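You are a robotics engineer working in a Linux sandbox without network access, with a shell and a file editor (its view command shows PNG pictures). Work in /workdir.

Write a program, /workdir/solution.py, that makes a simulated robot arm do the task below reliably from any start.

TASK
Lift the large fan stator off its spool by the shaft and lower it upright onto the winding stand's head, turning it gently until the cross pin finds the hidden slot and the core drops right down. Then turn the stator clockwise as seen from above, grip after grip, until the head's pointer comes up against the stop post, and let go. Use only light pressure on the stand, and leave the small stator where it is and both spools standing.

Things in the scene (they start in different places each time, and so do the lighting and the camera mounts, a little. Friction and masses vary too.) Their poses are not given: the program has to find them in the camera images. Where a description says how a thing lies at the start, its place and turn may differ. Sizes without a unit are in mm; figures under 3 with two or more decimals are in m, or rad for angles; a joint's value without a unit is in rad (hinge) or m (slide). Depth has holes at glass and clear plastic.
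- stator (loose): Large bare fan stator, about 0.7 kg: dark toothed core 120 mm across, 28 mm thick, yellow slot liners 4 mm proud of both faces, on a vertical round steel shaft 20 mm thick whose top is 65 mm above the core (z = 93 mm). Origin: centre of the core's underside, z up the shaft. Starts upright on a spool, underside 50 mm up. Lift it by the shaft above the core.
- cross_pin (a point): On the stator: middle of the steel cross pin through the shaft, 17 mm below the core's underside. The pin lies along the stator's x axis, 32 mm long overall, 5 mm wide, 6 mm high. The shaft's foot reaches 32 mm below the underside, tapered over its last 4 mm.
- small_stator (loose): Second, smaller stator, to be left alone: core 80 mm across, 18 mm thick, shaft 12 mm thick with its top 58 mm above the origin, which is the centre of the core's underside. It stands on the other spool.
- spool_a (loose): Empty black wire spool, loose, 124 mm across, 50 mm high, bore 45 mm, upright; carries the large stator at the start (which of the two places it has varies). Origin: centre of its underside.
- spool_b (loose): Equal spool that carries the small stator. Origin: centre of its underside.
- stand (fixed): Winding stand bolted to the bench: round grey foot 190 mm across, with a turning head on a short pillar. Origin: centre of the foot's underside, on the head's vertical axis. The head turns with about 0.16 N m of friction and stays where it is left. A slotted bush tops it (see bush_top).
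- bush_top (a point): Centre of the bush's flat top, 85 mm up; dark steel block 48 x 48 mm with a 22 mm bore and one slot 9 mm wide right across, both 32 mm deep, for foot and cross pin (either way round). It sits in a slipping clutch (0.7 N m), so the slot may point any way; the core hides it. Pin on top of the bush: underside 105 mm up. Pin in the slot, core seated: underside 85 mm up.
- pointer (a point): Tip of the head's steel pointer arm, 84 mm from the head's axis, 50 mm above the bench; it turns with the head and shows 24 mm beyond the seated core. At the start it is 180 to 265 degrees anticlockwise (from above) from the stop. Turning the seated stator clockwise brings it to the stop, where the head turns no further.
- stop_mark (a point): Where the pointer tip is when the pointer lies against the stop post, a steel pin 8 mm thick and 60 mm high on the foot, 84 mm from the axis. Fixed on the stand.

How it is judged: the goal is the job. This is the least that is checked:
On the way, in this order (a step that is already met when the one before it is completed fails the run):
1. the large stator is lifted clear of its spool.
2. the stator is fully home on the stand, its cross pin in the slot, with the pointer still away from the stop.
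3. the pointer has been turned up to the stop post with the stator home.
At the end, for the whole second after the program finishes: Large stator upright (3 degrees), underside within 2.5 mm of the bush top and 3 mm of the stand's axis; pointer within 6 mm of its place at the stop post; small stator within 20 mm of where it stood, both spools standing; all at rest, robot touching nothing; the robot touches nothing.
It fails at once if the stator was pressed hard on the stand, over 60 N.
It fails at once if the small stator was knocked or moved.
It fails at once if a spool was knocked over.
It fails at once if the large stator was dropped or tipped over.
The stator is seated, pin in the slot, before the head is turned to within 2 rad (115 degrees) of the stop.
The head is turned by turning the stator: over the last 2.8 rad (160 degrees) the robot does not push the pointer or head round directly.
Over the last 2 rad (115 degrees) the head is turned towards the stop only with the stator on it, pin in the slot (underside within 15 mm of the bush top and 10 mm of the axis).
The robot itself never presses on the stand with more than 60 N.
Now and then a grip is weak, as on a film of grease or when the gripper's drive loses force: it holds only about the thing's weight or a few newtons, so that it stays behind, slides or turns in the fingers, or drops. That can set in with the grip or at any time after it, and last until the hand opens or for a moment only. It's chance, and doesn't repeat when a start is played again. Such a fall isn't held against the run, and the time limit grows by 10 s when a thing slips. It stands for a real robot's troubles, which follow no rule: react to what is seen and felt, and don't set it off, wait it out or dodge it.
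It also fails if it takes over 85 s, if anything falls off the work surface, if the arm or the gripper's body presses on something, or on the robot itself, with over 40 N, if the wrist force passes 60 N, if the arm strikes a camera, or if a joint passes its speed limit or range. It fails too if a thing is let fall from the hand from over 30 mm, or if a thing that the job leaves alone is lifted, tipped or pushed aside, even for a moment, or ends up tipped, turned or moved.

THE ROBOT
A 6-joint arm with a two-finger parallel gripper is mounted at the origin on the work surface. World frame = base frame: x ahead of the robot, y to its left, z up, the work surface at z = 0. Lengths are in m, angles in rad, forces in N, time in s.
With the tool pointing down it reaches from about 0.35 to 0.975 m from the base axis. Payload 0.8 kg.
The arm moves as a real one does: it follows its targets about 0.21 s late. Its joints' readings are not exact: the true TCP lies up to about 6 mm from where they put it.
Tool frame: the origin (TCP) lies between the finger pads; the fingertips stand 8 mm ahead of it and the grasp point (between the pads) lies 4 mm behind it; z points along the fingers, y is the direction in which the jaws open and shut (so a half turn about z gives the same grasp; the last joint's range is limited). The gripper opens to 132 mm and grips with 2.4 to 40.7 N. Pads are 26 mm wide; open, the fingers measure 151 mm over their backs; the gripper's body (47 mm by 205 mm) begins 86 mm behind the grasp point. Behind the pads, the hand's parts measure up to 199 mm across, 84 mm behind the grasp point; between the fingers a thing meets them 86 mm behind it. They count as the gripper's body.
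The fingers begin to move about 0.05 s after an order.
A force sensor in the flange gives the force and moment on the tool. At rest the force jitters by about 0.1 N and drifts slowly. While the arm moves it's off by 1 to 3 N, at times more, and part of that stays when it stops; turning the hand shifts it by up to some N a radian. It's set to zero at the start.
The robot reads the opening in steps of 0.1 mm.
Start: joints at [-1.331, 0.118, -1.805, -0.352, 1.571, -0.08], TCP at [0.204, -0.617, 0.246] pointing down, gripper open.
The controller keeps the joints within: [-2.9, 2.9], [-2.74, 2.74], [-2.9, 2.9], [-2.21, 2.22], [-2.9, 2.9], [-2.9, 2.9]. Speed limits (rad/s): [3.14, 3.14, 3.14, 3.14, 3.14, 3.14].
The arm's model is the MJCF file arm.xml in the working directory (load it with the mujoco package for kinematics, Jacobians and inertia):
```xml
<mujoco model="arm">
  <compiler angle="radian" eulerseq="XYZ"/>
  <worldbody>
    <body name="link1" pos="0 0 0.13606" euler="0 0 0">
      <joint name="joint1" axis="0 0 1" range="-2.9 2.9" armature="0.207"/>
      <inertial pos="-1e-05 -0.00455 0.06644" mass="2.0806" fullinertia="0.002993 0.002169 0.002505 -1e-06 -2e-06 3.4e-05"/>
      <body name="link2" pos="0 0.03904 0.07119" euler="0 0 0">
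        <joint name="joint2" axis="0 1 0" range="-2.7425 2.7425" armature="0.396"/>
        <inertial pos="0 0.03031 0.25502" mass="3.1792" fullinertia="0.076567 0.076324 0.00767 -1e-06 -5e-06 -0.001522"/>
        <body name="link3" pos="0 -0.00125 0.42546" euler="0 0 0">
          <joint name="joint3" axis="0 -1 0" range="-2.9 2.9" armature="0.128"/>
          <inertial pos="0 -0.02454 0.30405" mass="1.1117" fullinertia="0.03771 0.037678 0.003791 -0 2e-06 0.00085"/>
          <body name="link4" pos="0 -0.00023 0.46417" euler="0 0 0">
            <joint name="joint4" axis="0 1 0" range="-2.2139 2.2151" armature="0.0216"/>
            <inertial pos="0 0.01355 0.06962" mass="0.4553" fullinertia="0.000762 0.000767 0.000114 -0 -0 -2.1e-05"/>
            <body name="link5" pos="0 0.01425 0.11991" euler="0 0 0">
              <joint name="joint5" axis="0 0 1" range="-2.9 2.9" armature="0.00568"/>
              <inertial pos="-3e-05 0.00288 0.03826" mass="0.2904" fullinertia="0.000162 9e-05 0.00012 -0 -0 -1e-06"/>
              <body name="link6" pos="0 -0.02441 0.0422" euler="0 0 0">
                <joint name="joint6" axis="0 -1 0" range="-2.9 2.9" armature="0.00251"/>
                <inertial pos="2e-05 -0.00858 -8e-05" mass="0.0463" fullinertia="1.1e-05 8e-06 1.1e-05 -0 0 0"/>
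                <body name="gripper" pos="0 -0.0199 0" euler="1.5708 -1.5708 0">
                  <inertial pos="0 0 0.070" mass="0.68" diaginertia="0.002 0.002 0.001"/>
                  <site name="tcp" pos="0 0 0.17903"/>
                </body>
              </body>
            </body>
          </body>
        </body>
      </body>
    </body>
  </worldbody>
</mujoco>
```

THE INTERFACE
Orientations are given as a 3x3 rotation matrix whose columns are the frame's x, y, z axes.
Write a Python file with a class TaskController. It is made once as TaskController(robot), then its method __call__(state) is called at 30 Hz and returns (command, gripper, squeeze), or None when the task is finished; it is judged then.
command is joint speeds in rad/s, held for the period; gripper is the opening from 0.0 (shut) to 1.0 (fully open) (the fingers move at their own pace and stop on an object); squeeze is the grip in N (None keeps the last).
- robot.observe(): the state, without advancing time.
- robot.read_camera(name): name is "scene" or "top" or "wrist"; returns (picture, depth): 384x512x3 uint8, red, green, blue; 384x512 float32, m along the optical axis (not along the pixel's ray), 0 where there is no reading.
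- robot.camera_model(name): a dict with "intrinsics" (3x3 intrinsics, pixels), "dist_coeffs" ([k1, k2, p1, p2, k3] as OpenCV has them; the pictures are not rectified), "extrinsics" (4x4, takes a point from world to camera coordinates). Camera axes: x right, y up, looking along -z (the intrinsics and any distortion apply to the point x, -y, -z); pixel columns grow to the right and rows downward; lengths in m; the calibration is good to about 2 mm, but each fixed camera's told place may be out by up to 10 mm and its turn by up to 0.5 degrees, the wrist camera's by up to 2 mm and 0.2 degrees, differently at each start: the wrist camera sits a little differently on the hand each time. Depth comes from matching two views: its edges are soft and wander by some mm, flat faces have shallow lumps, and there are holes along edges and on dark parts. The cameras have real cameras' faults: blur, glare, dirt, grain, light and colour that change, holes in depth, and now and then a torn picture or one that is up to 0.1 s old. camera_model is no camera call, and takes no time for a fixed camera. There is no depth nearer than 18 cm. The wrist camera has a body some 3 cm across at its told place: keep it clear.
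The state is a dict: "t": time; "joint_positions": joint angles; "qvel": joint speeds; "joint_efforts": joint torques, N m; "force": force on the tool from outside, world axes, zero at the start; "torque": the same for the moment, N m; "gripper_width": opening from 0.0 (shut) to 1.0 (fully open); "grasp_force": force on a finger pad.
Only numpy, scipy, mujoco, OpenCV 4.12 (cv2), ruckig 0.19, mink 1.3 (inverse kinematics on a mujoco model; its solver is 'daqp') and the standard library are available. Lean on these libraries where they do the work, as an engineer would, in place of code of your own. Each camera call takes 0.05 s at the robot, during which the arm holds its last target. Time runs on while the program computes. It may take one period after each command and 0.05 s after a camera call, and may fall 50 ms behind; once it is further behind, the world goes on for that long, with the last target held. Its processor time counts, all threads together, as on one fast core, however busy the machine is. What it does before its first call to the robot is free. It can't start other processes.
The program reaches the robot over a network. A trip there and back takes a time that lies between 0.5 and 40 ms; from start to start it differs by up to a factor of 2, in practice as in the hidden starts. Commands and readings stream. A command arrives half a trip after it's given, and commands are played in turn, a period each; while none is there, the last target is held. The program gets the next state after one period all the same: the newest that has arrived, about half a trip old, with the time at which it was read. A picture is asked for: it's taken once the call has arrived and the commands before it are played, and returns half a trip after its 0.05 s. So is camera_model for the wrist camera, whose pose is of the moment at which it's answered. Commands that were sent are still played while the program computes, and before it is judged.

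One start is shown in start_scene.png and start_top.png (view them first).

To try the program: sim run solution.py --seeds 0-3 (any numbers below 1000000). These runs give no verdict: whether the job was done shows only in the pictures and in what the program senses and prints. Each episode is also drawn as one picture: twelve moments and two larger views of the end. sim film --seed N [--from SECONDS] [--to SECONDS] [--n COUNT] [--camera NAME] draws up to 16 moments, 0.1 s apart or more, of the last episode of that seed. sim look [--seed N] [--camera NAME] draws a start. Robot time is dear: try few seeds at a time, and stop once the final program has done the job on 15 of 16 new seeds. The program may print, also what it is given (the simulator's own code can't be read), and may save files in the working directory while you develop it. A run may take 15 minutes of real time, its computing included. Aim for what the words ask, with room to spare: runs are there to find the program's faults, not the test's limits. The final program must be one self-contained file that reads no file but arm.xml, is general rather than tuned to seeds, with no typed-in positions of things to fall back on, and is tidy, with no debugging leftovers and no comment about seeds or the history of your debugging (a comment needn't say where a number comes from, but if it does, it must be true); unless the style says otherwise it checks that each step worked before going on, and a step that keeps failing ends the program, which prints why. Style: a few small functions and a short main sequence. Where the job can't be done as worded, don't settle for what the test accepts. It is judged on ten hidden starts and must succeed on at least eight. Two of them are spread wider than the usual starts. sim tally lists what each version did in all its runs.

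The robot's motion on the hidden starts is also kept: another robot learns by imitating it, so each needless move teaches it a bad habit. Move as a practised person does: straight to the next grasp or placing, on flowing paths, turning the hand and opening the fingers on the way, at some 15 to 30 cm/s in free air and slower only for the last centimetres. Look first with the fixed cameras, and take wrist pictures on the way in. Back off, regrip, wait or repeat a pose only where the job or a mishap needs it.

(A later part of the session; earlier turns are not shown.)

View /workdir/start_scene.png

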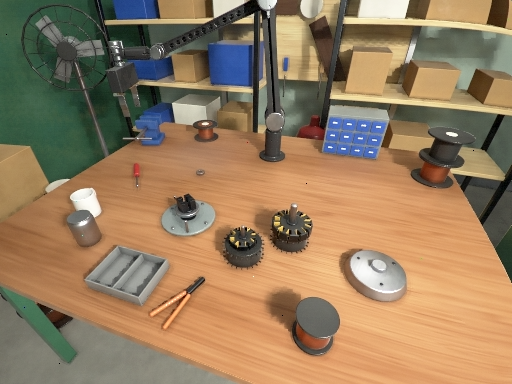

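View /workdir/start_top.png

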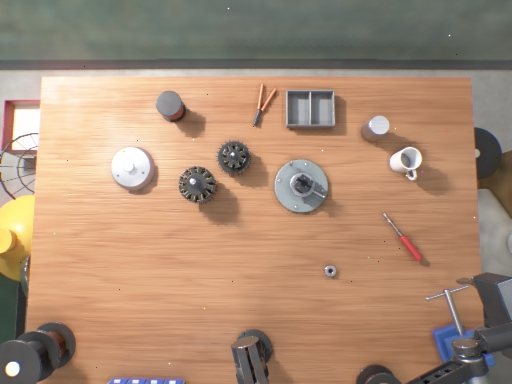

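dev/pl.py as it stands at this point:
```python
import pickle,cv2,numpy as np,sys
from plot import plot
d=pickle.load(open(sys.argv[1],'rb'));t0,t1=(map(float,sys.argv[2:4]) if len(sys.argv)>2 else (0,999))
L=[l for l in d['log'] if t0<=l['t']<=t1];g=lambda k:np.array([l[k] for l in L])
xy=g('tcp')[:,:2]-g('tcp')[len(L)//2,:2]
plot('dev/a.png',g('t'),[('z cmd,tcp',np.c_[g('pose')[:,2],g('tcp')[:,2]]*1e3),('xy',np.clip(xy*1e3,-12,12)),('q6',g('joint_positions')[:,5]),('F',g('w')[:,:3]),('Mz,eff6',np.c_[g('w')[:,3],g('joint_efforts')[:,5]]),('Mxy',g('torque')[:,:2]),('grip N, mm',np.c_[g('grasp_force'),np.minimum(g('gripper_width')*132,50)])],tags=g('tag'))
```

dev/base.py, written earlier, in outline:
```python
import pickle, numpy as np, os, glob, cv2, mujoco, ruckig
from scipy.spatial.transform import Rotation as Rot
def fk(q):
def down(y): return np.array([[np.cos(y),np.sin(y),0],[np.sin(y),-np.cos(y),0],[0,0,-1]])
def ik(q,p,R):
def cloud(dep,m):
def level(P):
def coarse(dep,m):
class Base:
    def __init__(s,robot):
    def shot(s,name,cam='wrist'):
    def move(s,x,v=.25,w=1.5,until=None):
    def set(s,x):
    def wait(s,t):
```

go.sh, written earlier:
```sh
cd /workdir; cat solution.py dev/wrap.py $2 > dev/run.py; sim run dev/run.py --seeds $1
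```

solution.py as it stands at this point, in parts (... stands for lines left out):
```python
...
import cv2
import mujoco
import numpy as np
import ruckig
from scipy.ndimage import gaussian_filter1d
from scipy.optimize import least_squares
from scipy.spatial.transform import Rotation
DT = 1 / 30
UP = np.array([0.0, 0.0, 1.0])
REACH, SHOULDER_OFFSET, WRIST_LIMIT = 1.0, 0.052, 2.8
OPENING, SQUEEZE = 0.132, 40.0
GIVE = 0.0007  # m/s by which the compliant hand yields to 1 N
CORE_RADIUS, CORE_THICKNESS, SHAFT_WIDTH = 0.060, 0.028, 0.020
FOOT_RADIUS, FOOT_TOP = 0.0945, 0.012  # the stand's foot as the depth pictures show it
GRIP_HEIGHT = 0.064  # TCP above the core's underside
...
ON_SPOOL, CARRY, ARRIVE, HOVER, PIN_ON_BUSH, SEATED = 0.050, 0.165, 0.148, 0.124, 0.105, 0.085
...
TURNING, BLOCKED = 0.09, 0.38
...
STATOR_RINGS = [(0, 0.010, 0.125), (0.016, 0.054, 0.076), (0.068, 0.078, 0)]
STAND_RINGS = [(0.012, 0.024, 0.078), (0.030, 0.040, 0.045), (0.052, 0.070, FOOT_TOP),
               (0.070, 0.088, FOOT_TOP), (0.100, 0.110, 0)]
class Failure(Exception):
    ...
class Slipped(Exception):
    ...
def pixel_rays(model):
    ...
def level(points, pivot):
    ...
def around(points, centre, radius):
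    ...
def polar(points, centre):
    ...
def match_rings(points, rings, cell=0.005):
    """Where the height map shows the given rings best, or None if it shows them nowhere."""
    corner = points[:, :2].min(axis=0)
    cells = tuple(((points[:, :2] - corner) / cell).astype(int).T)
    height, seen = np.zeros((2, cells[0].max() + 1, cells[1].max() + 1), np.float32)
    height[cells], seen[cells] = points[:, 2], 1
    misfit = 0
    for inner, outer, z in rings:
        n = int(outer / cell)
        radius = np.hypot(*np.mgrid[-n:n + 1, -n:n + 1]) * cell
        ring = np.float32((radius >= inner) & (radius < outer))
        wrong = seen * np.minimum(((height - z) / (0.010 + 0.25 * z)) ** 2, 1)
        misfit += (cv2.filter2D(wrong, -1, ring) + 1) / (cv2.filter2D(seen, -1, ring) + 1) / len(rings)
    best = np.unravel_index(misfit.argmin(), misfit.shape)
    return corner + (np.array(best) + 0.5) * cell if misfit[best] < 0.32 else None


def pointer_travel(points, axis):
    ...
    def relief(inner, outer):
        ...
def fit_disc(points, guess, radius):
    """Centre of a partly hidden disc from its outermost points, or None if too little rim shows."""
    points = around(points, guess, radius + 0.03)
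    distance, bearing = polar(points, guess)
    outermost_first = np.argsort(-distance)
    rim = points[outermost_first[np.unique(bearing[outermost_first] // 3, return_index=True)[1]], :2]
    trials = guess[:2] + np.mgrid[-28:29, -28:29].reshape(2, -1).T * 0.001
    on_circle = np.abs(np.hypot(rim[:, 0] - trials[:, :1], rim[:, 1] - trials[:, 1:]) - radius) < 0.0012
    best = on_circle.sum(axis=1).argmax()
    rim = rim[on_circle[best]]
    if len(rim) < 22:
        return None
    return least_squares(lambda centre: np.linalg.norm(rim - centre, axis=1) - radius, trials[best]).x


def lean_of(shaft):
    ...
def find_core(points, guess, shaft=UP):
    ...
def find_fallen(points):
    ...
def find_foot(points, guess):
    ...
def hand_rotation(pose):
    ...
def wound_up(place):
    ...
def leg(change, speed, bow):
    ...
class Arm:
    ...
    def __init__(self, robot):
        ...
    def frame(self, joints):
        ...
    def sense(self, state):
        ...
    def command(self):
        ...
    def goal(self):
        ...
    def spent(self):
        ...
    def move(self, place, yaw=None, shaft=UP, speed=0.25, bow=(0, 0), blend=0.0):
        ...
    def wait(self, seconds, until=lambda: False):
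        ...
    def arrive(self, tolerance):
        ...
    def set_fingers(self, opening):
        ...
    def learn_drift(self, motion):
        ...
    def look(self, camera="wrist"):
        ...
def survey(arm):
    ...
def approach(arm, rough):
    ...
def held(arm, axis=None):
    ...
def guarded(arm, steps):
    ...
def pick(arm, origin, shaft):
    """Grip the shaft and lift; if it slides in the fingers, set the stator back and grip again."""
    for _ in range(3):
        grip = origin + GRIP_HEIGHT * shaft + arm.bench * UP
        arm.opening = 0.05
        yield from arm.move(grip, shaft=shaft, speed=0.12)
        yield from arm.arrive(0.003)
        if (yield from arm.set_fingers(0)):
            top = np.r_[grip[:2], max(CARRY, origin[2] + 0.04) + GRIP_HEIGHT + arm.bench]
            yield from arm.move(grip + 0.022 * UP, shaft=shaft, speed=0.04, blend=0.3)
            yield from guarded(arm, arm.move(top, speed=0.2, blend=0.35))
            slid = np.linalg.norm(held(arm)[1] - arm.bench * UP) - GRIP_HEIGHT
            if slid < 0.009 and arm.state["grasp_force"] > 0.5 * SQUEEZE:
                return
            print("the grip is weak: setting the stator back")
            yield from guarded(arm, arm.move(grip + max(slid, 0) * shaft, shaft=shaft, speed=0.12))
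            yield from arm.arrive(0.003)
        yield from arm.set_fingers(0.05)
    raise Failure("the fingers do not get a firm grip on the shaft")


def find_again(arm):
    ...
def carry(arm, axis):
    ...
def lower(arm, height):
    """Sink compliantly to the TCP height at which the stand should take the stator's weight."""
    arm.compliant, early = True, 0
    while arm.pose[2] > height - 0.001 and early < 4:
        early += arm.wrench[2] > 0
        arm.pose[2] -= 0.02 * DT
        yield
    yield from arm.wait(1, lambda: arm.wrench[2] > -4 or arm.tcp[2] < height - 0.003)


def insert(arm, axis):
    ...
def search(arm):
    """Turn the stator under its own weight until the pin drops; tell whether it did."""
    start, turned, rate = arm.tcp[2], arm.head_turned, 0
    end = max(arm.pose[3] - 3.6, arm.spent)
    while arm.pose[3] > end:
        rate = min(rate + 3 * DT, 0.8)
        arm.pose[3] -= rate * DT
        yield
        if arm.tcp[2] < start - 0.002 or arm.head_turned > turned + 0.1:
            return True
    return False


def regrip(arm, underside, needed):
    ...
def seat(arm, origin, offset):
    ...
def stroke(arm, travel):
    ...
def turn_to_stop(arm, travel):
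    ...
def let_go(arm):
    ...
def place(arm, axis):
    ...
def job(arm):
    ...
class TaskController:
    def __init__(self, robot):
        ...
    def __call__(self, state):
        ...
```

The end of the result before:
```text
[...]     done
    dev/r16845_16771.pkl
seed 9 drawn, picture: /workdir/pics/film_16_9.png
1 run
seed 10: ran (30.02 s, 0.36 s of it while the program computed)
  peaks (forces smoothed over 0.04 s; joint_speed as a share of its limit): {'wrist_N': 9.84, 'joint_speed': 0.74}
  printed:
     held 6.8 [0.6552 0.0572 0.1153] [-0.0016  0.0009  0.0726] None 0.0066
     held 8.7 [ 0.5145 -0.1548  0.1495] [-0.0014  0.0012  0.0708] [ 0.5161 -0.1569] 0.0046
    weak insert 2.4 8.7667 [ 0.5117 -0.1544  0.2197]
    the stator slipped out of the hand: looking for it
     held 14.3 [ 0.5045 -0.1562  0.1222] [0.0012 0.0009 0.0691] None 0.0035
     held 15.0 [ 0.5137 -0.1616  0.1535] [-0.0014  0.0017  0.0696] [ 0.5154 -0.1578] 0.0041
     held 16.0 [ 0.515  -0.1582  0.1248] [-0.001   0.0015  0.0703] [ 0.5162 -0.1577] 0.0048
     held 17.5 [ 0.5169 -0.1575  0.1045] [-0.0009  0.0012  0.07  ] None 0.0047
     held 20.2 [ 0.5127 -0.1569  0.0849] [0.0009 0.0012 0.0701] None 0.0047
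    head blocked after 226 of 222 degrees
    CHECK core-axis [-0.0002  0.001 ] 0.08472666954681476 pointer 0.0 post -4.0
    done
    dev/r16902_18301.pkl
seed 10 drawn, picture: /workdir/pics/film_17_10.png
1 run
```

```bash
cd /workdir; python dev/pl.py dev/r16845_16771.pkl 15 40; python - <<'E'
import pickle,cv2,numpy as np
V=[]
for f in('r16772_15353','r16845_16771','r16902_18301'):
    d=pickle.load(open(f'dev/{f}.pkl','rb'));P=d['pics']
    V.append(np.hstack([P[0]['im'][60:300,130:400,::-1],P[-1]['im'][60:300,130:400,::-1],P[-2]['im'][40:280,100:370,::-1]]))
cv2.imwrite('dev/b.png',cv2.resize(np.vstack(V),None,fx=2,fy=2,interpolation=cv2.INTER_CUBIC))
E
```

View /workdir/dev/a.png

View /workdir/dev/b.png

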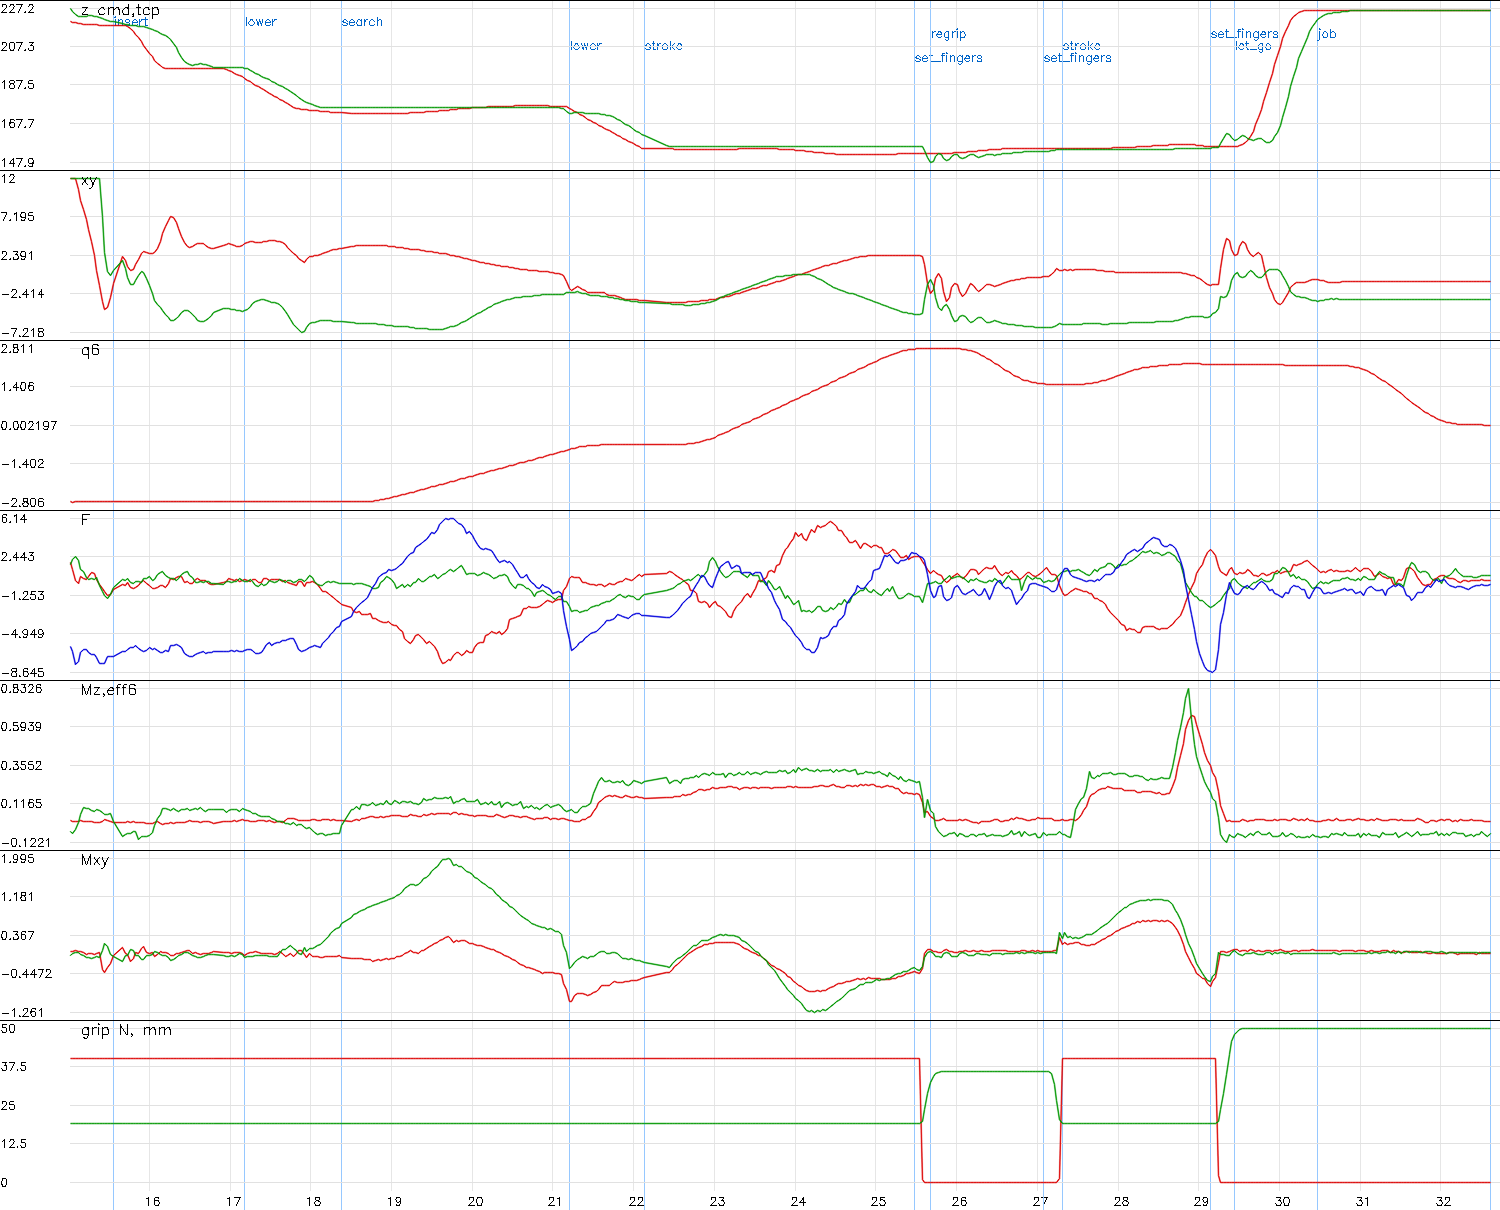

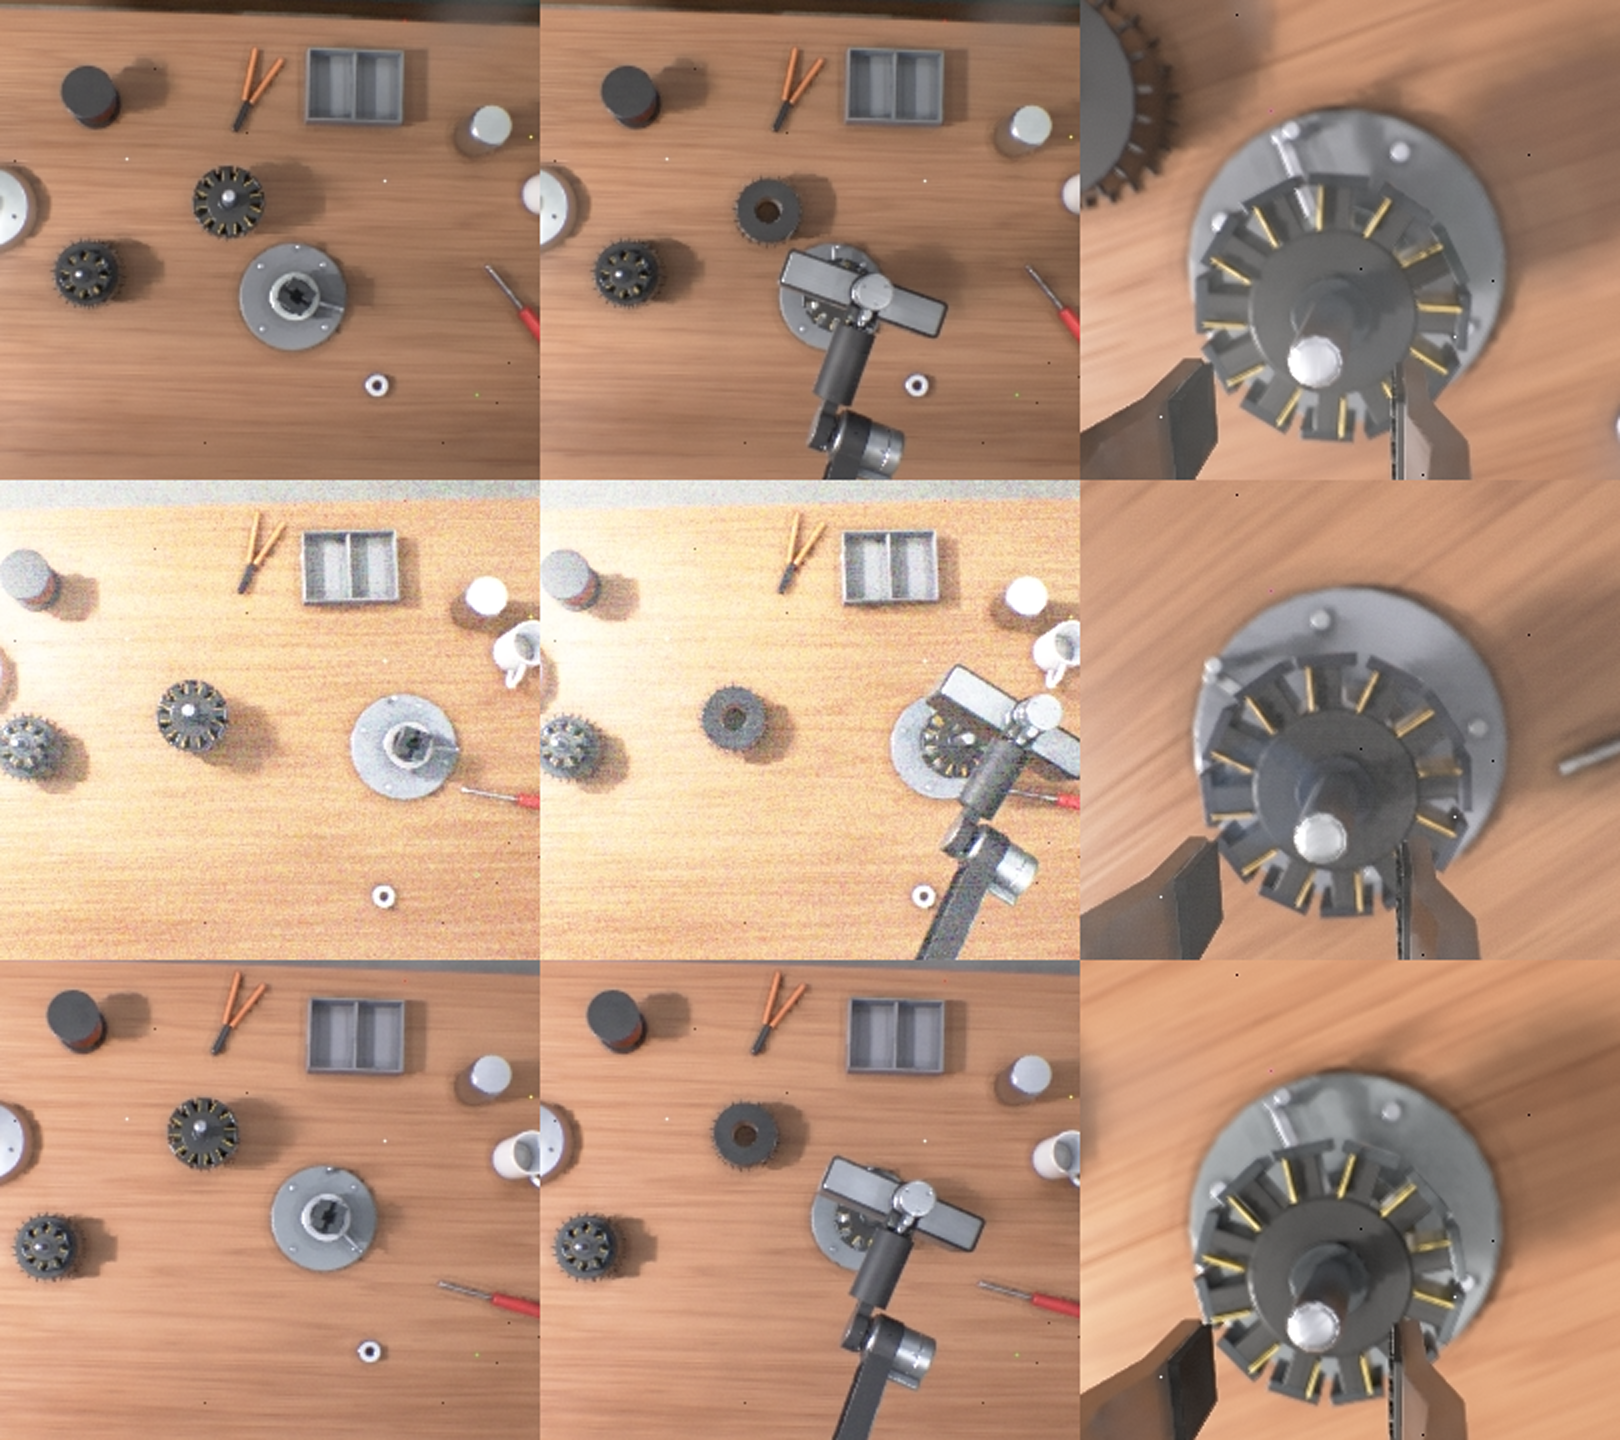

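```bash
cd /workdir; cat > dev/sp.py <<'E'
import sys,pickle,glob;sys.path.insert(0,'.')
from solution import *
np.set_printoptions(precision=1,suppress=True,linewidth=150)
for f in sys.argv[1:] or sorted(glob.glob('dev/r*.pkl')):
    d=pickle.load(open(f,'rb'));m=d['m']['top'];R=pixel_rays(m);T=np.linalg.inv(m['extrinsics']);o=[]
    for p in(d['pics'][0],d['pics'][-1]):
        dep=p['dep'];P=level((R*dep[...,None])[dep>0]@T[:3,:3].T+T[:3,3],np.array([.2,-.6,.25]))[0];P=around(P,(0,0),1);P=P[P[:,0]>0]
        if not o:c=match_rings(P,STATOR_RINGS)
        s=around(P,c,.08);s=s[(s[:,2]>(.04 if o else .065))&(s[:,2]<.09)];o.append(s[:,:2].mean(0))
    L=d['log'];i=[k for k,l in enumerate(L) if l['grasp_force']>2][0];X=np.array([l['tcp']-L[i]['tcp'] for l in L[i:i+45]])
    print(f,'spool moved',(o[1]-o[0])*1e3,'swing',[f'{np.hypot(*x[:2])*1e3:.0f}@{x[2]*1e3:.0f}' for x in X[12::3]])
E
python dev/sp.py; python dev/pl.py dev/r16772_15353.pkl 4.5 7; sim film --seed 8 --from 4.8 --to 12.6 --n 16 --camera wrist
```

View /workdir/dev/a.png

```text
dev/r16410_5673.pkl spool moved [-7.  -2.8] swing ['0@0', '3@-0', '7@-0', '10@1', '9@7', '2@23', '2@26', '3@25', '3@28', '3@35', '3@46']
dev/r16414_5674.pkl spool moved [-0.7 -1.1] swing ['0@0', '3@0', '7@0', '9@2', '8@9', '1@24', '2@25', '2@26', '2@29', '1@37', '1@48']
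dev/r16421_5676.pkl spool moved [ 1.  -0.3] swing ['0@0', '3@0', '7@0', '9@2', '8@8', '2@23', '1@25', '2@25', '2@28', '2@34', '2@44']
dev/r16423_5672.pkl spool moved [-4.5  0. ] swing ['0@-0', '1@-0', '5@-0', '8@1', '10@4', '3@20', '1@26', '2@26', '3@26', '3@32', '3@43']
dev/r16641_11171.pkl spool moved [-3.4 -2.1] swing ['0@0', '2@-0', '6@0', '9@1', '10@4', '7@13', '3@25', '2@36', '3@48', '2@80', '1@92']
dev/r16644_11172.pkl spool moved [-6.5 -2.3] swing ['0@0', '1@-0', '5@-0', '8@0', '10@3', '8@10', '5@22', '3@34', '3@46', '3@60', '1@88']
dev/r16772_15353.pkl spool moved [-8.9  1.5] swing ['0@-0', '2@-0', '6@0', '7@3', '7@8', '5@16', '3@26', '2@40', '5@62', '5@73', '2@75']
dev/r16845_16771.pkl spool moved [-0.   1.4] swing ['0@0', '2@-0', '6@0', '9@1', '8@6', '4@17', '1@27', '2@37', '2@51', '1@81', '2@94']
dev/r16902_18301.pkl spool moved [2.5 0.6] swing ['0@-0', '1@-0', '4@-0', '8@0', '10@2', '8@10', '4@21', '4@34', '4@47', '4@63', '6@91']
picture: /workdir/pics/part_3_8.png
```

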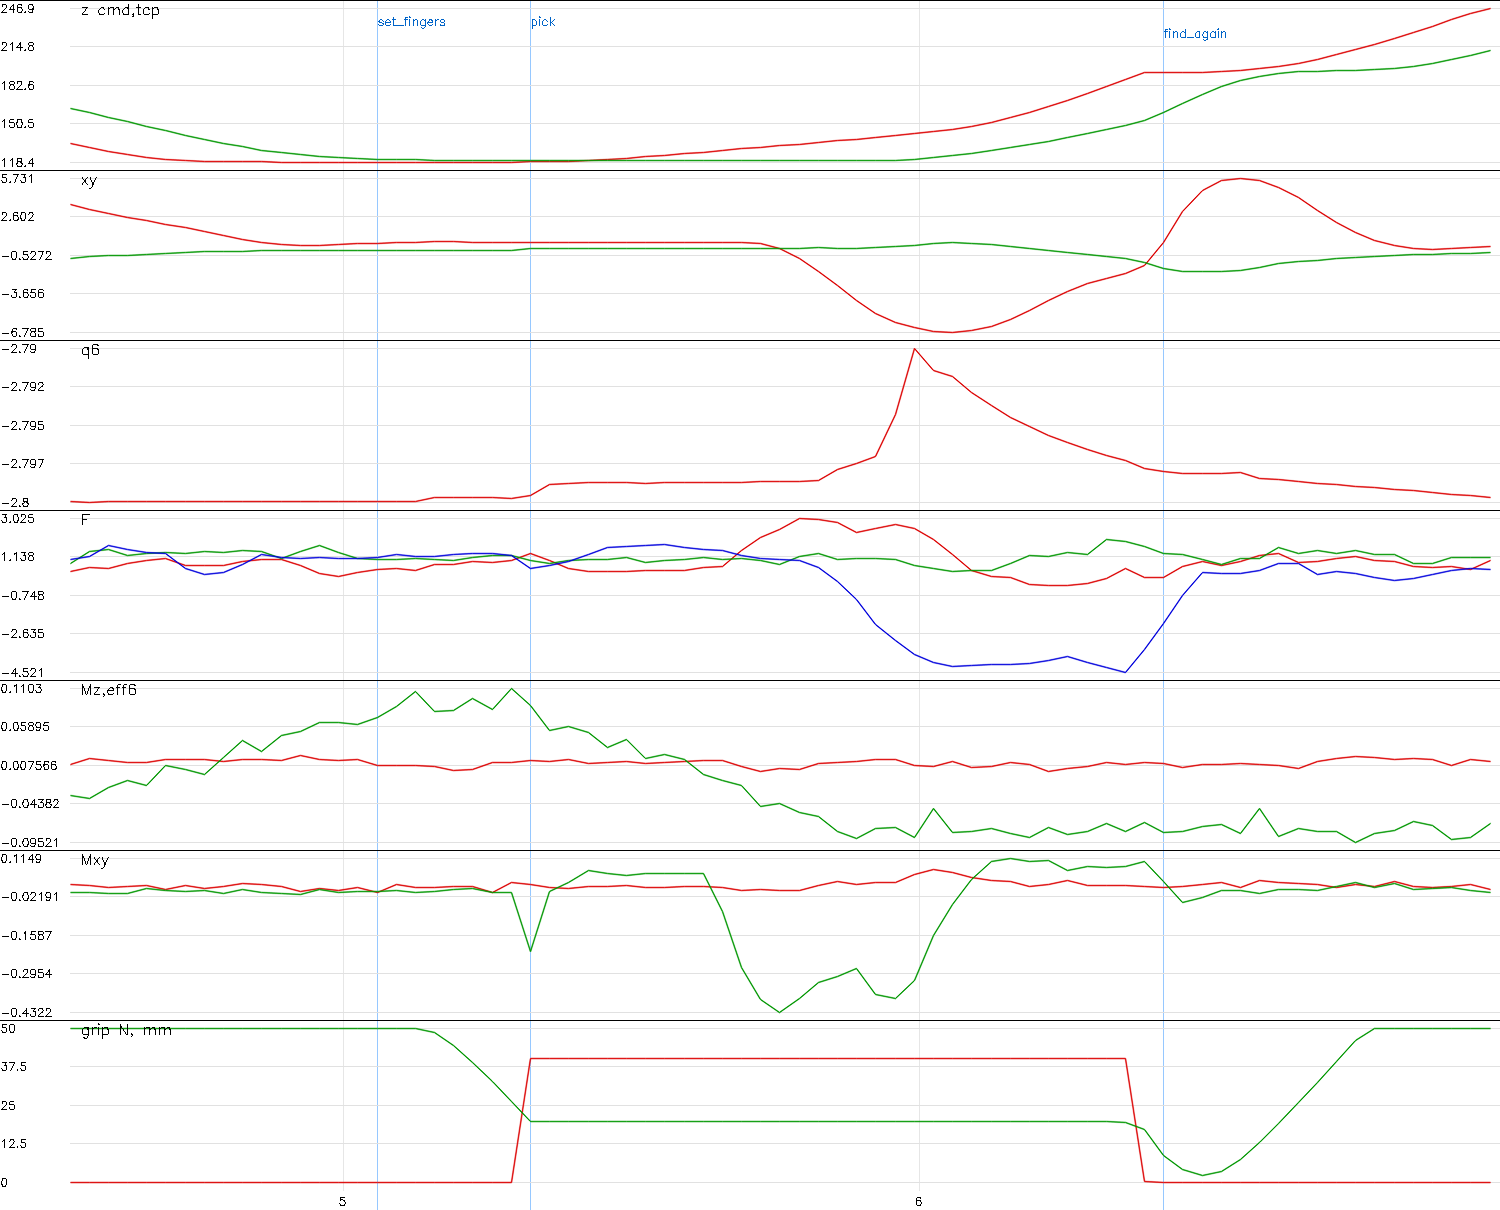

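```bash
cd /workdir; cat > dev/p6.py <<'E'
import pickle,cv2,numpy as np,sys
from base import *
np.set_printoptions(precision=1,suppress=True,linewidth=170)
for f in sys.argv[1:]:
    L=pickle.load(open(f,'rb'))['log'];i=[k for k,l in enumerate(L) if l['grasp_force']>2][0];q0=L[i]['joint_positions'];qc0=ik(q0,L[i]['pose'][:3],down(L[i]['pose'][3]))
    for l in L[i-4:i+40:2]:
        qc=ik(q0,l['pose'][:3],down(l['pose'][3]));print('%.2f'%(l['t']-L[i]['t']),'cmd',(qc-qc0)[1:4]*1e3,'q',(l['joint_positions']-qc0)[1:4]*1e3,'eff',(l['joint_efforts']-L[i]['joint_efforts'])[1:4],(l['tcp']-L[i]['tcp'])*1e3,l['w'][:3],fk(l['joint_positions'])[:2,2]*1e3)
E
python dev/p6.py dev/r16644_11172.pkl dev/r16421_5676.pkl
```

```text
-0.13 cmd [0. 0. 0.] q [-1.3  1.4  2.2] eff [-0.2  0.1  0. ] [-0.1  1.2  0.5] [ 0.2 -0.1  0.1] [0.5 0.6]
-0.07 cmd [0. 0. 0.] q [-0.9  1.2  1.4] eff [-0.1  0.1  0. ] [-0.   1.   0.2] [-0.1 -0.2  0.3] [0.5 0.5]
0.00 cmd [0. 0. 0.] q [-0.7  1.1  1.9] eff [0. 0. 0.] [0. 0. 0.] [ 0.5 -2.5 -0.6] [ 0.7 -3.8]
0.07 cmd [-0.2  0.1  0.3] q [-0.7  1.   1.6] eff [ 0.4 -0.  -0.1] [ 0.  0. -0.] [-0.4 -0.8  0.4] [ 0.5 -1.9]
0.13 cmd [-1.7  0.8  2.4] q [-0.8  0.9  1.4] eff [ 0.5 -0.  -0.1] [ 0.  0. -0.] [-0.9 -0.3  0.7] [ 0.6 -1.9]
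0.20 cmd [-5.   2.4  7.4] q [-0.8  0.9  1.4] eff [ 0.4 -0.  -0. ] [ 0.  0. -0.] [-1.  -0.3  0.6] [ 0.6 -1.6]
0.27 cmd [-9.3  4.5 13.9] q [-0.8  0.8  1.4] eff [-0.9  0.2  0.3] [ 0.  0. -0.] [-1.1 -0.1  0.9] [ 0.6 -1.7]
0.33 cmd [-13.7   6.7  20.5] q [-0.8  0.8  1.3] eff [-4.   0.9  1.3] [ 0.  0. -0.] [-0.9 -0.1  0.9] [ 0.6 -1.8]
0.40 cmd [-18.1   9.   27.1] q [-0.7  1.4  2.6] eff [-8.8  2.   1.6] [0. 0. 0.] [0.  0.3 0.5] [-0.2 -1.6]
0.47 cmd [-22.4  11.3  33.6] q [-1.   2.1  6. ] eff [-11.7   3.3   1.8] [-0.3 -0.   0. ] [ 1.8  0.5 -0.5] [-2.8 -1.1]
0.53 cmd [-26.6  13.6  40.2] q [-4.1  1.1 14.1] eff [-11.4   5.    1.6] [-2.3 -0.5 -0. ] [ 1.6  0.7 -1.2] [-9.1 -0.5]
0.60 cmd [-30.9  16.1  47. ] q [-7.8 -0.3 23. ] eff [-12.9   7.2   1.4] [-4.6 -1.1 -0. ] [ 1.8  0.7 -4. ] [-15.7  -0.8]
0.67 cmd [-35.5  18.7  54.2] q [-11.4  -1.7  31.3] eff [-15.   10.1   1.1] [-6.7 -1.7  0. ] [ 2.   0.8 -6.6] [-22.   -0.4]
0.73 cmd [-40.5  21.7  62.2] q [-15.7  -2.3  40.6] eff [-16.4  11.7   0.7] [-8.6 -2.6  0.8] [ 1.5  0.4 -8.4] [-27.1  -2.8]
0.80 cmd [-47.6  26.1  73.7] q [-20.6  -1.1  49.8] eff [-17.   13.4   0.3] [-9.4 -3.8  2.7] [ 0.  -0.3 -9.7] [-29.3  -8. ]
0.87 cmd [-58.2  33.1  91.3] q [-26.    2.9  56.3] eff [-17.1  13.7   0.1] [-8.2 -4.7  7. ] [-0.7 -0.1 -9.8] [-25.5 -11.9]
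0.93 cmd [-71.5  42.6 114.1] q [-32.6   9.7  61.2] eff [-17.   13.1   0.4] [-5.4 -4.7 13.7] [-0.  -0.2 -9.4] [-16.6 -12.6]
1.00 cmd [-86.3  54.2 140.4] q [-41.   18.4  69.7] eff [-16.2  12.4   0.5] [-2.5 -3.8 21.8] [ 0.8 -0.3 -8.3] [-9.2 -6.5]
1.07 cmd [-101.2   67.2  168.3] q [-51.   26.5  83.4] eff [-16.   12.3   0.6] [-1.1 -2.8 29.9] [ 0.6 -0.8 -8.8] [-6.1  0.5]
1.13 cmd [-115.2   80.8  196. ] q [-62.5  33.9 103. ] eff [-16.2  13.1   0.4] [-1.4 -2.4 37.5] [ 0.3 -0.2 -8.3] [-7.5  3.8]
1.20 cmd [-127.6   94.1  221.7] q [-75.1  42.  126. ] eff [-16.4  13.9   0.3] [-2.3 -2.4 45.6] [-0.7  0.  -8.8] [-9.3  0.8]
1.27 cmd [-137.6  106.   243.7] q [-88.5  52.2 150.3] eff [-16.1  14.1   0.3] [-2.6 -2.3 55.1] [-1.1  0.3 -8.8] [-9.4 -2.3]
-0.13 cmd [0. 0. 0.] q [-1.9  1.6  3. ] eff [-0.1  0.1  0. ] [-0.2  0.9  0.5] [-0.6 -0.1  0.1] [0.4 0.4]
-0.07 cmd [0. 0. 0.] q [-1.2  1.3  1.9] eff [-0.1  0.   0.1] [-0.1  0.8  0.2] [-0.6 -0.   0.1] [0.5 0.5]
0.00 cmd [0. 0. 0.] q [-0.8  1.1  1.7] eff [0. 0. 0.] [0. 0. 0.] [ 0.9 -2.  -0.1] [ 1.  -2.8]
0.07 cmd [-0.3  0.1  0.4] q [-0.8  1.   1.5] eff [ 0.3 -0.  -0. ] [ 0.  0. -0.] [-1.  -0.9  1.2] [ 0.9 -1.8]
0.13 cmd [-2.   0.9  3. ] q [-0.8  0.9  1.3] eff [ 0.5 -0.  -0. ] [ 0.  0. -0.] [-1.8 -0.6  1.8] [ 1.  -1.8]
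0.20 cmd [-6.3  3.   9.3] q [-0.9  0.9  1.2] eff [ 0.4 -0.  -0. ] [ 0.  0. -0.] [-2.2 -0.5  2. ] [ 1.1 -1.8]
0.27 cmd [-12.1   5.7  17.9] q [-0.9  0.9  1.2] eff [-1.2  0.3  0.4] [ 0.  0. -0.] [-2.4 -0.4  2.2] [ 1.1 -1.8]
0.33 cmd [-18.1   8.7  26.8] q [-0.9  0.9  1.2] eff [-5.3  1.1  1.4] [ 0.  0. -0.] [-2.3 -0.6  2. ] [ 1.  -1.8]
0.40 cmd [-24.   11.7  35.7] q [-0.8  1.6  3.1] eff [-9.5  2.4  1.7] [-0.  0.  0.] [-0.2  0.   0.7] [-0.3 -1.6]
0.47 cmd [-29.8  14.8  44.6] q [-3.7  1.2 10.4] eff [-9.2  4.2  1.7] [-1.5 -0.4 -0. ] [ 0.7  0.3 -0.8] [-5.6 -0.6]
0.53 cmd [-35.5  17.9  53.4] q [-8.3  0.1 20.5] eff [-10.    6.6   1.5] [-3.8 -1.2  0. ] [ 1.1  0.6 -2.1] [-12.2  -1.7]
0.60 cmd [-41.1  21.1  62.2] q [-13.6  -1.3  31.2] eff [-11.1   9.7   1.2] [-6.3 -1.8  0.1] [ 0.3  0.  -3.6] [-19.   -2.3]
0.67 cmd [-46.6  24.3  70.9] q [-19.3  -1.1  43. ] eff [-12.1  11.    0.7] [-8.3 -2.4  1.1] [-0.3 -0.3 -5.7] [-24.5  -4.4]
0.73 cmd [-51.   27.   78.1] q [-24.8   0.5  52.3] eff [-13.6  12.6   0.5] [-9.  -3.1  3.1] [ 0.3 -0.2 -7.9] [-26.   -7.1]
0.80 cmd [-53.4  28.5  81.8] q [-31.5   5.8  60.3] eff [-12.7  12.4   0.4] [-7.3 -3.8  7.8] [-1.  -0.7 -8.5] [-20.9 -10.8]
0.95 cmd [-54.2  28.9  83.1] q [-45.3  21.6  71.6] eff [-11.4  10.7   0.8] [-1.  -2.7 21. ] [-0.5 -0.3 -7.6] [-3.1 -6.5]
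1.02 cmd [-55.7  29.9  85.6] q [-49.1  25.4  76.2] eff [-11.4  10.9   0.8] [-0.1 -1.6 24.2] [-0.2 -0.4 -7. ] [-1.5 -1.2]
1.08 cmd [-59.9  32.5  92.4] q [-51.2  26.4  80.5] eff [-11.9  11.6   0.6] [-0.7 -0.9 25. ] [-0.3 -0.  -7.2] [-3.1  0.5]
1.15 cmd [-67.8  37.7 105.5] q [-52.6  26.3  84. ] eff [-12.5  12.3   0.5] [-1.6 -0.5 25.1] [-0.5 -0.1 -7.4] [-5.5  1.1]
1.22 cmd [-79.8  46.2 126. ] q [-54.5  27.1  87.4] eff [-12.9  12.6   0.5] [-2.  -0.3 25.9] [-0.4 -0.2 -7.6] [-6.3  1.1]
1.28 cmd [-94.7  57.5 152.1] q [-58.1  29.5  92.8] eff [-13.   12.6   0.5] [-1.9 -0.1 28.1] [-0.1 -0.4 -7.5] [-5.6  0.9]
1.35 cmd [-110.8   71.   181.8] q [-64.4  33.6 103. ] eff [-13.   12.7   0.5] [-1.9  0.  31.7] [-0.2 -0.1 -7.6] [-5.3  0.4]
```

```bash
cd /workdir; python - <<'E'
s=open('solution.py').read()
def rep(a,b):
    global s
    assert s.count(a)==1,a;s=s.replace(a,b)
rep('''            yield from arm.move(grip + 0.022 * UP, shaft=shaft, speed=0.04, blend=0.3)
''','''            # The elbow lags as it takes the load, which would drag the spool inwards: lead it outwards.
            outwards = 0.007 * grip[:2] / np.linalg.norm(grip[:2])
            yield from arm.move(grip + 0.024 * UP, shaft=shaft, speed=0.04, bow=outwards, blend=0.3)
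''')
rep('''    yield from arm.wait(1, lambda: arm.wrench[2] > -4 or arm.tcp[2] < height - 0.003)
''','''    yield from arm.wait(1, lambda: arm.tcp[2] < height + (0.001 if arm.wrench[2] > -4.5 else -0.003))
''')
rep('''arm.head_turned > turned + 0.1:
''','''arm.head_turned > turned + 0.1:
            arm.pose[3] = arm.yaw + 0.1  # the lagging hand is to stop within the slot's play
''')
rep('arm.yaw + 0.1  #','arm.yaw - 0.05  #')
open('solution.py','w').write(s)
E
sh dev/go.sh 11-13; python dev/sp.py $(ls -t dev/r*.pkl|head -3); python dev/p6.py $(ls -t dev/r*.pkl|head -1)
```

```text
seed 11: ran (21.21 s, 0.29 s of it while the program computed)
  peaks (forces smoothed over 0.04 s; joint_speed as a share of its limit): {'wrist_N': 11.68, 'joint_speed': 0.45}
  printed:
     held 7.5 [0.5549 0.2988 0.1162] [ 0.0005 -0.001   0.0686] None 0.0049
     held 10.1 [ 0.5052 -0.1368  0.151 ] [-0.0008 -0.0008  0.0661] [ 0.5059 -0.1426] 0.0025
     held 11.2 [ 0.506  -0.1428  0.1246] [-0.0008 -0.0009  0.0661] [ 0.5056 -0.1422] 0.0026
     held 12.8 [ 0.507  -0.1426  0.1046] [-0.0005 -0.001   0.0664] None 0.0029
     held 14.2 [ 0.5073 -0.1424  0.0851] [-0.001  -0.0009  0.0663] None 0.0028
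    head blocked after 202 of 201 degrees
    done
    dev/r17036_20555.pkl
seed 12: ran (25.38 s, 0.28 s of it while the program computed)
  peaks (forces smoothed over 0.04 s; joint_speed as a share of its limit): {'wrist_N': 6.9, 'joint_speed': 0.62}
  printed:
     held 7.2 [0.6793 0.1084 0.119 ] [ 0.0003 -0.0004  0.0728] None 0.0071
     held 9.4 [ 0.4723 -0.2037  0.1511] [-0.0002 -0.0003  0.0706] [ 0.47   -0.2059] 0.005
     held 10.4 [ 0.4704 -0.2056  0.1257] [-0.0002 -0.0004  0.0706] [ 0.471  -0.2056] 0.005
     held 11.8 [ 0.4712 -0.2063  0.1051] [ 0.     -0.0007  0.0705] None 0.0051
     held 15.7 [ 0.4672 -0.2052  0.0851] [-0.0008  0.0002  0.0704] None 0.0049
    head blocked after 213 of 209 degrees
    done
    dev/r17045_20557.pkl
seed 13: ran (23.06 s, 0.25 s of it while the program computed)
  peaks (forces smoothed over 0.04 s; joint_speed as a share of its limit): {'wrist_N': 7.02, 'joint_speed': 0.45}
  printed:
     held 7.5 [0.5044 0.3025 0.1194] [ 0.0002 -0.0019  0.0713] None 0.0067
     held 10.0 [ 0.5795 -0.101   0.1504] [-0.0015 -0.0019  0.0699] [ 0.5815 -0.1097] 0.0052
     held 11.1 [ 0.5811 -0.1114  0.125 ] [-0.001  -0.001   0.0697] [ 0.5808 -0.1108] 0.005
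     held 12.4 [ 0.5819 -0.1111  0.1049] [-0.0012 -0.0012  0.0698] None 0.0052
     held 16.0 [ 0.577  -0.1136  0.085 ] [-0.001   0.0014  0.0697] None 0.0051
    head blocked after 192 of 188 degrees
    done
    dev/r17038_20558.pkl
seed 11 drawn, picture: /workdir/pics/film_20_11.png
seed 12 drawn, picture: /workdir/pics/film_20_12.png
seed 13 drawn, picture: /workdir/pics/film_20_13.png
3 run
dev/r17045_20557.pkl spool moved [1.5 2.5] swing ['0@-0', '0@-0', '0@0', '0@1', '2@2', '2@9', '1@21', '1@32', '2@44', '1@59', '1@89']
dev/r17038_20558.pkl spool moved [-0.1  0.9] swing ['0@-0', '0@-0', '0@0', '0@1', '2@4', '1@14', '0@23', '1@32', '2@44', '1@60', '1@88']
dev/r17036_20555.pkl spool moved [0.6 2.4] swing ['0@-0', '0@-0', '0@0', '0@1', '3@2', '4@8', '2@20', '2@31', '3@42', '3@57', '1@86']
-0.13 cmd [0. 0. 0.] q [-1.3  1.5  2.2] eff [-0.1  0.   0. ] [0.  0.7 0.5] [ 1.   0.7 -0.3] [0.5 0.9]
-0.07 cmd [0. 0. 0.] q [-0.9  1.2  1.4] eff [-0.1  0.   0. ] [0.  0.6 0.2] [ 0.8  0.8 -0.1] [0.6 0.9]
0.00 cmd [0. 0. 0.] q [-0.7  1.1  1.4] eff [0. 0. 0.] [0. 0. 0.] [ 0.7 -1.1  0.7] [ 0.4 -1.2]
0.07 cmd [0.1 0.5 0.4] q [-0.7  1.   1.3] eff [ 0.3 -0.1 -0.1] [ 0. -0. -0.] [ 0.5 -0.   0.6] [ 0.4 -0.1]
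0.13 cmd [0.9 3.8 2.9] q [-0.7  0.9  1. ] eff [ 0.4 -0.  -0. ] [ 0. -0. -0.] [0.3 0.4 1. ] [ 0.6 -0.2]
0.20 cmd [ 2.  10.6  8.6] q [-0.7  0.9  1.1] eff [ 0.6  0.2 -0. ] [ 0. -0. -0.] [-0.1  0.5  1.3] [ 0.5 -0. ]
0.27 cmd [ 2.4 17.9 15.5] q [-0.6  1.   1.2] eff [1.  1.5 0.4] [ 0. -0. -0.] [-0.5  0.7  2.1] [ 0.4 -0.3]
0.33 cmd [ 1.5 23.6 22.1] q [-0.3  1.2  0.9] eff [1.2 4.3 1.4] [ 0.2  0.  -0. ] [-1.   0.5  2.6] [ 0.7 -0.2]
0.40 cmd [-0.8 27.3 28.1] q [0.1 2.4 3. ] eff [1.6 6.3 1.6] [ 0.2  0.  -0. ] [-0.7  0.4  3. ] [-0.7 -0.1]
0.47 cmd [-4.4 29.2 33.6] q [1.  5.7 9.9] eff [0.5 7.1 1.5] [ 0.2  0.  -0. ] [-0.5  0.4  1.9] [-5.3 -0.3]
0.53 cmd [-9.5 29.2 38.6] q [ 2.   9.2 17.3] eff [-1.3  8.3  1.3] [0.2 0.  0. ] [ 0.8  0.2 -0.9] [-10.2   0.3]
0.60 cmd [-15.9  27.3  43.2] q [ 2.4 12.3 25. ] eff [-5.3  9.5  1.1] [-0.   0.1  0.2] [ 1.5  0.4 -3.4] [-15.4   2.1]
0.67 cmd [-23.9  24.1  48. ] q [ 2.6 15.5 31.9] eff [-11.7  10.1   0.9] [-0.  -0.1  0.7] [ 1.1  0.5 -4.6] [-19.1   0.9]
0.73 cmd [-31.9  21.9  53.7] q [ 2.6 17.7 37.3] eff [-18.1  10.6   0.8] [-0.2 -0.2  1. ] [ 1.   0.5 -5.6] [-22.4   0.4]
0.80 cmd [-38.5  23.3  61.7] q [-0.8 17.4 43.8] eff [-18.9  11.9   0.5] [-1.5 -0.5  2.2] [ 1.1  0.4 -6.3] [-25.6  -0.3]
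0.87 cmd [-45.9  28.3  74.2] q [-7.7 17.1 48.5] eff [-18.9  12.4   0.5] [-2.1 -0.9  6.1] [ 0.5  0.4 -6.6] [-23.6  -2. ]
0.93 cmd [-56.   35.9  91.9] q [-16.8  19.   52.1] eff [-17.7  11.6   0.6] [-1.3 -1.1 12.8] [ 1.   0.5 -5.9] [-16.1  -2.3]
1.00 cmd [-67.8  45.6 113.4] q [-26.5  22.8  58.3] eff [-16.9  11.1   0.7] [-0.2 -1.2 20.5] [ 0.9  0.8 -6.1] [-8.8 -2.8]
1.07 cmd [-80.2  56.9 137.1] q [-36.5  27.2  69.1] eff [-16.9  11.3   0.7] [ 0.  -1.3 28. ] [ 0.9  1.2 -5.9] [-5.3 -2.6]
1.13 cmd [-92.3  69.2 161.5] q [-46.7  32.2  84.1] eff [-17.3  11.9   0.6] [-0.5 -1.3 35.5] [ 1.8  1.7 -6.1] [-5.1 -2.7]
1.20 cmd [-103.4   81.6  185. ] q [-57.7  38.8 101.9] eff [-17.5  12.4   0.6] [-0.9 -1.2 43.9] [ 1.5  1.  -7. ] [-5.3 -2. ]
1.27 cmd [-112.8   93.2  205.9] q [-69.4  47.7 121.5] eff [-17.1  12.3   0.6] [-0.9 -1.1 53.8] [ 1.4  1.1 -6.6] [-4.3 -1.4]
```

```bash
cd /workdir; cat > dev/st.py <<'E'
import sys,pickle,glob;sys.path.insert(0,'.')
src=open('solution.py').read().replace('    return corner + (np','    LOG.append(round(float(misfit[best]),2))\n    return corner + (np').replace('    if len(rim) < 22','    LOG.append(len(rim))\n    if len(rim) < 22')
LOG=[];exec(src)
np.set_printoptions(precision=3,suppress=True,linewidth=150)
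A=Arm.__new__(Arm);A.model=mujoco.MjModel.from_xml_path('arm.xml');A.data=mujoco.MjData(A.model)
for f in sorted(glob.glob('dev/r*.pkl')):
    d=pickle.load(open(f,'rb'));L=d['log'];LOG.clear()
    s=np.array([l['w'][3] for l in L if l['tag']=='stroke' and l['qvel'][5]>.2]);e=np.array([l['w'][3] for l in L if l['tag']=='search'])
    m=d['m']['top'];R=pixel_rays(m);T=np.linalg.inv(m['extrinsics']);dep=d['pics'][0]['dep']
    P=level((R*dep[...,None])[dep>0]@T[:3,:3].T+T[:3,3],np.array([.2,-.6,.25]))[0];P=around(P,(0,0),1);P=P[P[:,0]>0]
    match_rings(P,STATOR_RINGS);ax=match_rings(P,STAND_RINGS);R=pixel_rays(d['m']['wrist'])
    for p in d['pics'][1:-2]:
        H=A.frame(p['b']['joint_positions']);T=H@d['mount'];dep=p['dep']
        if np.linalg.norm(H[:2,3]-ax)<.04 and .185<H[2,3]<.23 and p['b']['grasp_force']>5:
            P,b=level((R*dep[...,None])[dep>0]@T[:3,:3].T+T[:3,3],H[:3,3]);find_core(P,H[:3,3]-.068*UP);find_foot(P,H[:2,3])
    print(f,np.percentile(s,[15,50,90]) if len(s) else '',e.max().round(3),max(l['w'][3] for l in L).round(2),LOG)
E
python dev/st.py
```

```text
dev/r16410_5673.pkl  0.069 0.07 [0.2, 0.11, 77, 49, 78, 47, 73, 51]
dev/r16414_5674.pkl [0.171 0.186 0.197] 0.033 0.65 [0.18, 0.13, 68, 52, 67, 52, 64, 51]
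dev/r16421_5676.pkl [0.192 0.204 0.223] 0.057 0.68 [0.18, 0.13, 74, 48, 74, 52, 73, 50]
dev/r16423_5672.pkl [0.169 0.203 0.213] 0.043 0.63 [0.2, 0.12, 70, 48, 71, 47, 74, 50]
dev/r16641_11171.pkl [0.171 0.2   0.221] 0.063 0.54 [0.21, 0.13, 71, 50, 73, 44]
dev/r16644_11172.pkl [0.176 0.192 0.23 ] 0.073 0.66 [0.22, 0.11, 75, 55, 75, 49]
dev/r16772_15353.pkl [0.05  0.196 0.216] 0.034 0.6 [0.2, 0.13, 72, 47, 69, 48]
dev/r16845_16771.pkl [0.186 0.215 0.229] 0.059 0.66 [0.21, 0.13, 70, 45, 69, 45]
dev/r16902_18301.pkl [0.183 0.209 0.22 ] 0.046 0.6 [0.18, 0.13, 66, 47, 71, 49, 63, 44, 65, 51]
dev/r17036_20555.pkl [0.169 0.205 0.213] -0.01 0.52 [0.2, 0.1, 71, 45, 67, 50]
dev/r17038_20558.pkl [0.16  0.18  0.195] 0.047 0.64 [0.21, 0.13, 72, 45, 75, 49]
dev/r17045_20557.pkl [0.171 0.207 0.221] 0.04 0.62 [0.2, 0.12, 72, 44, 66, 49]
```

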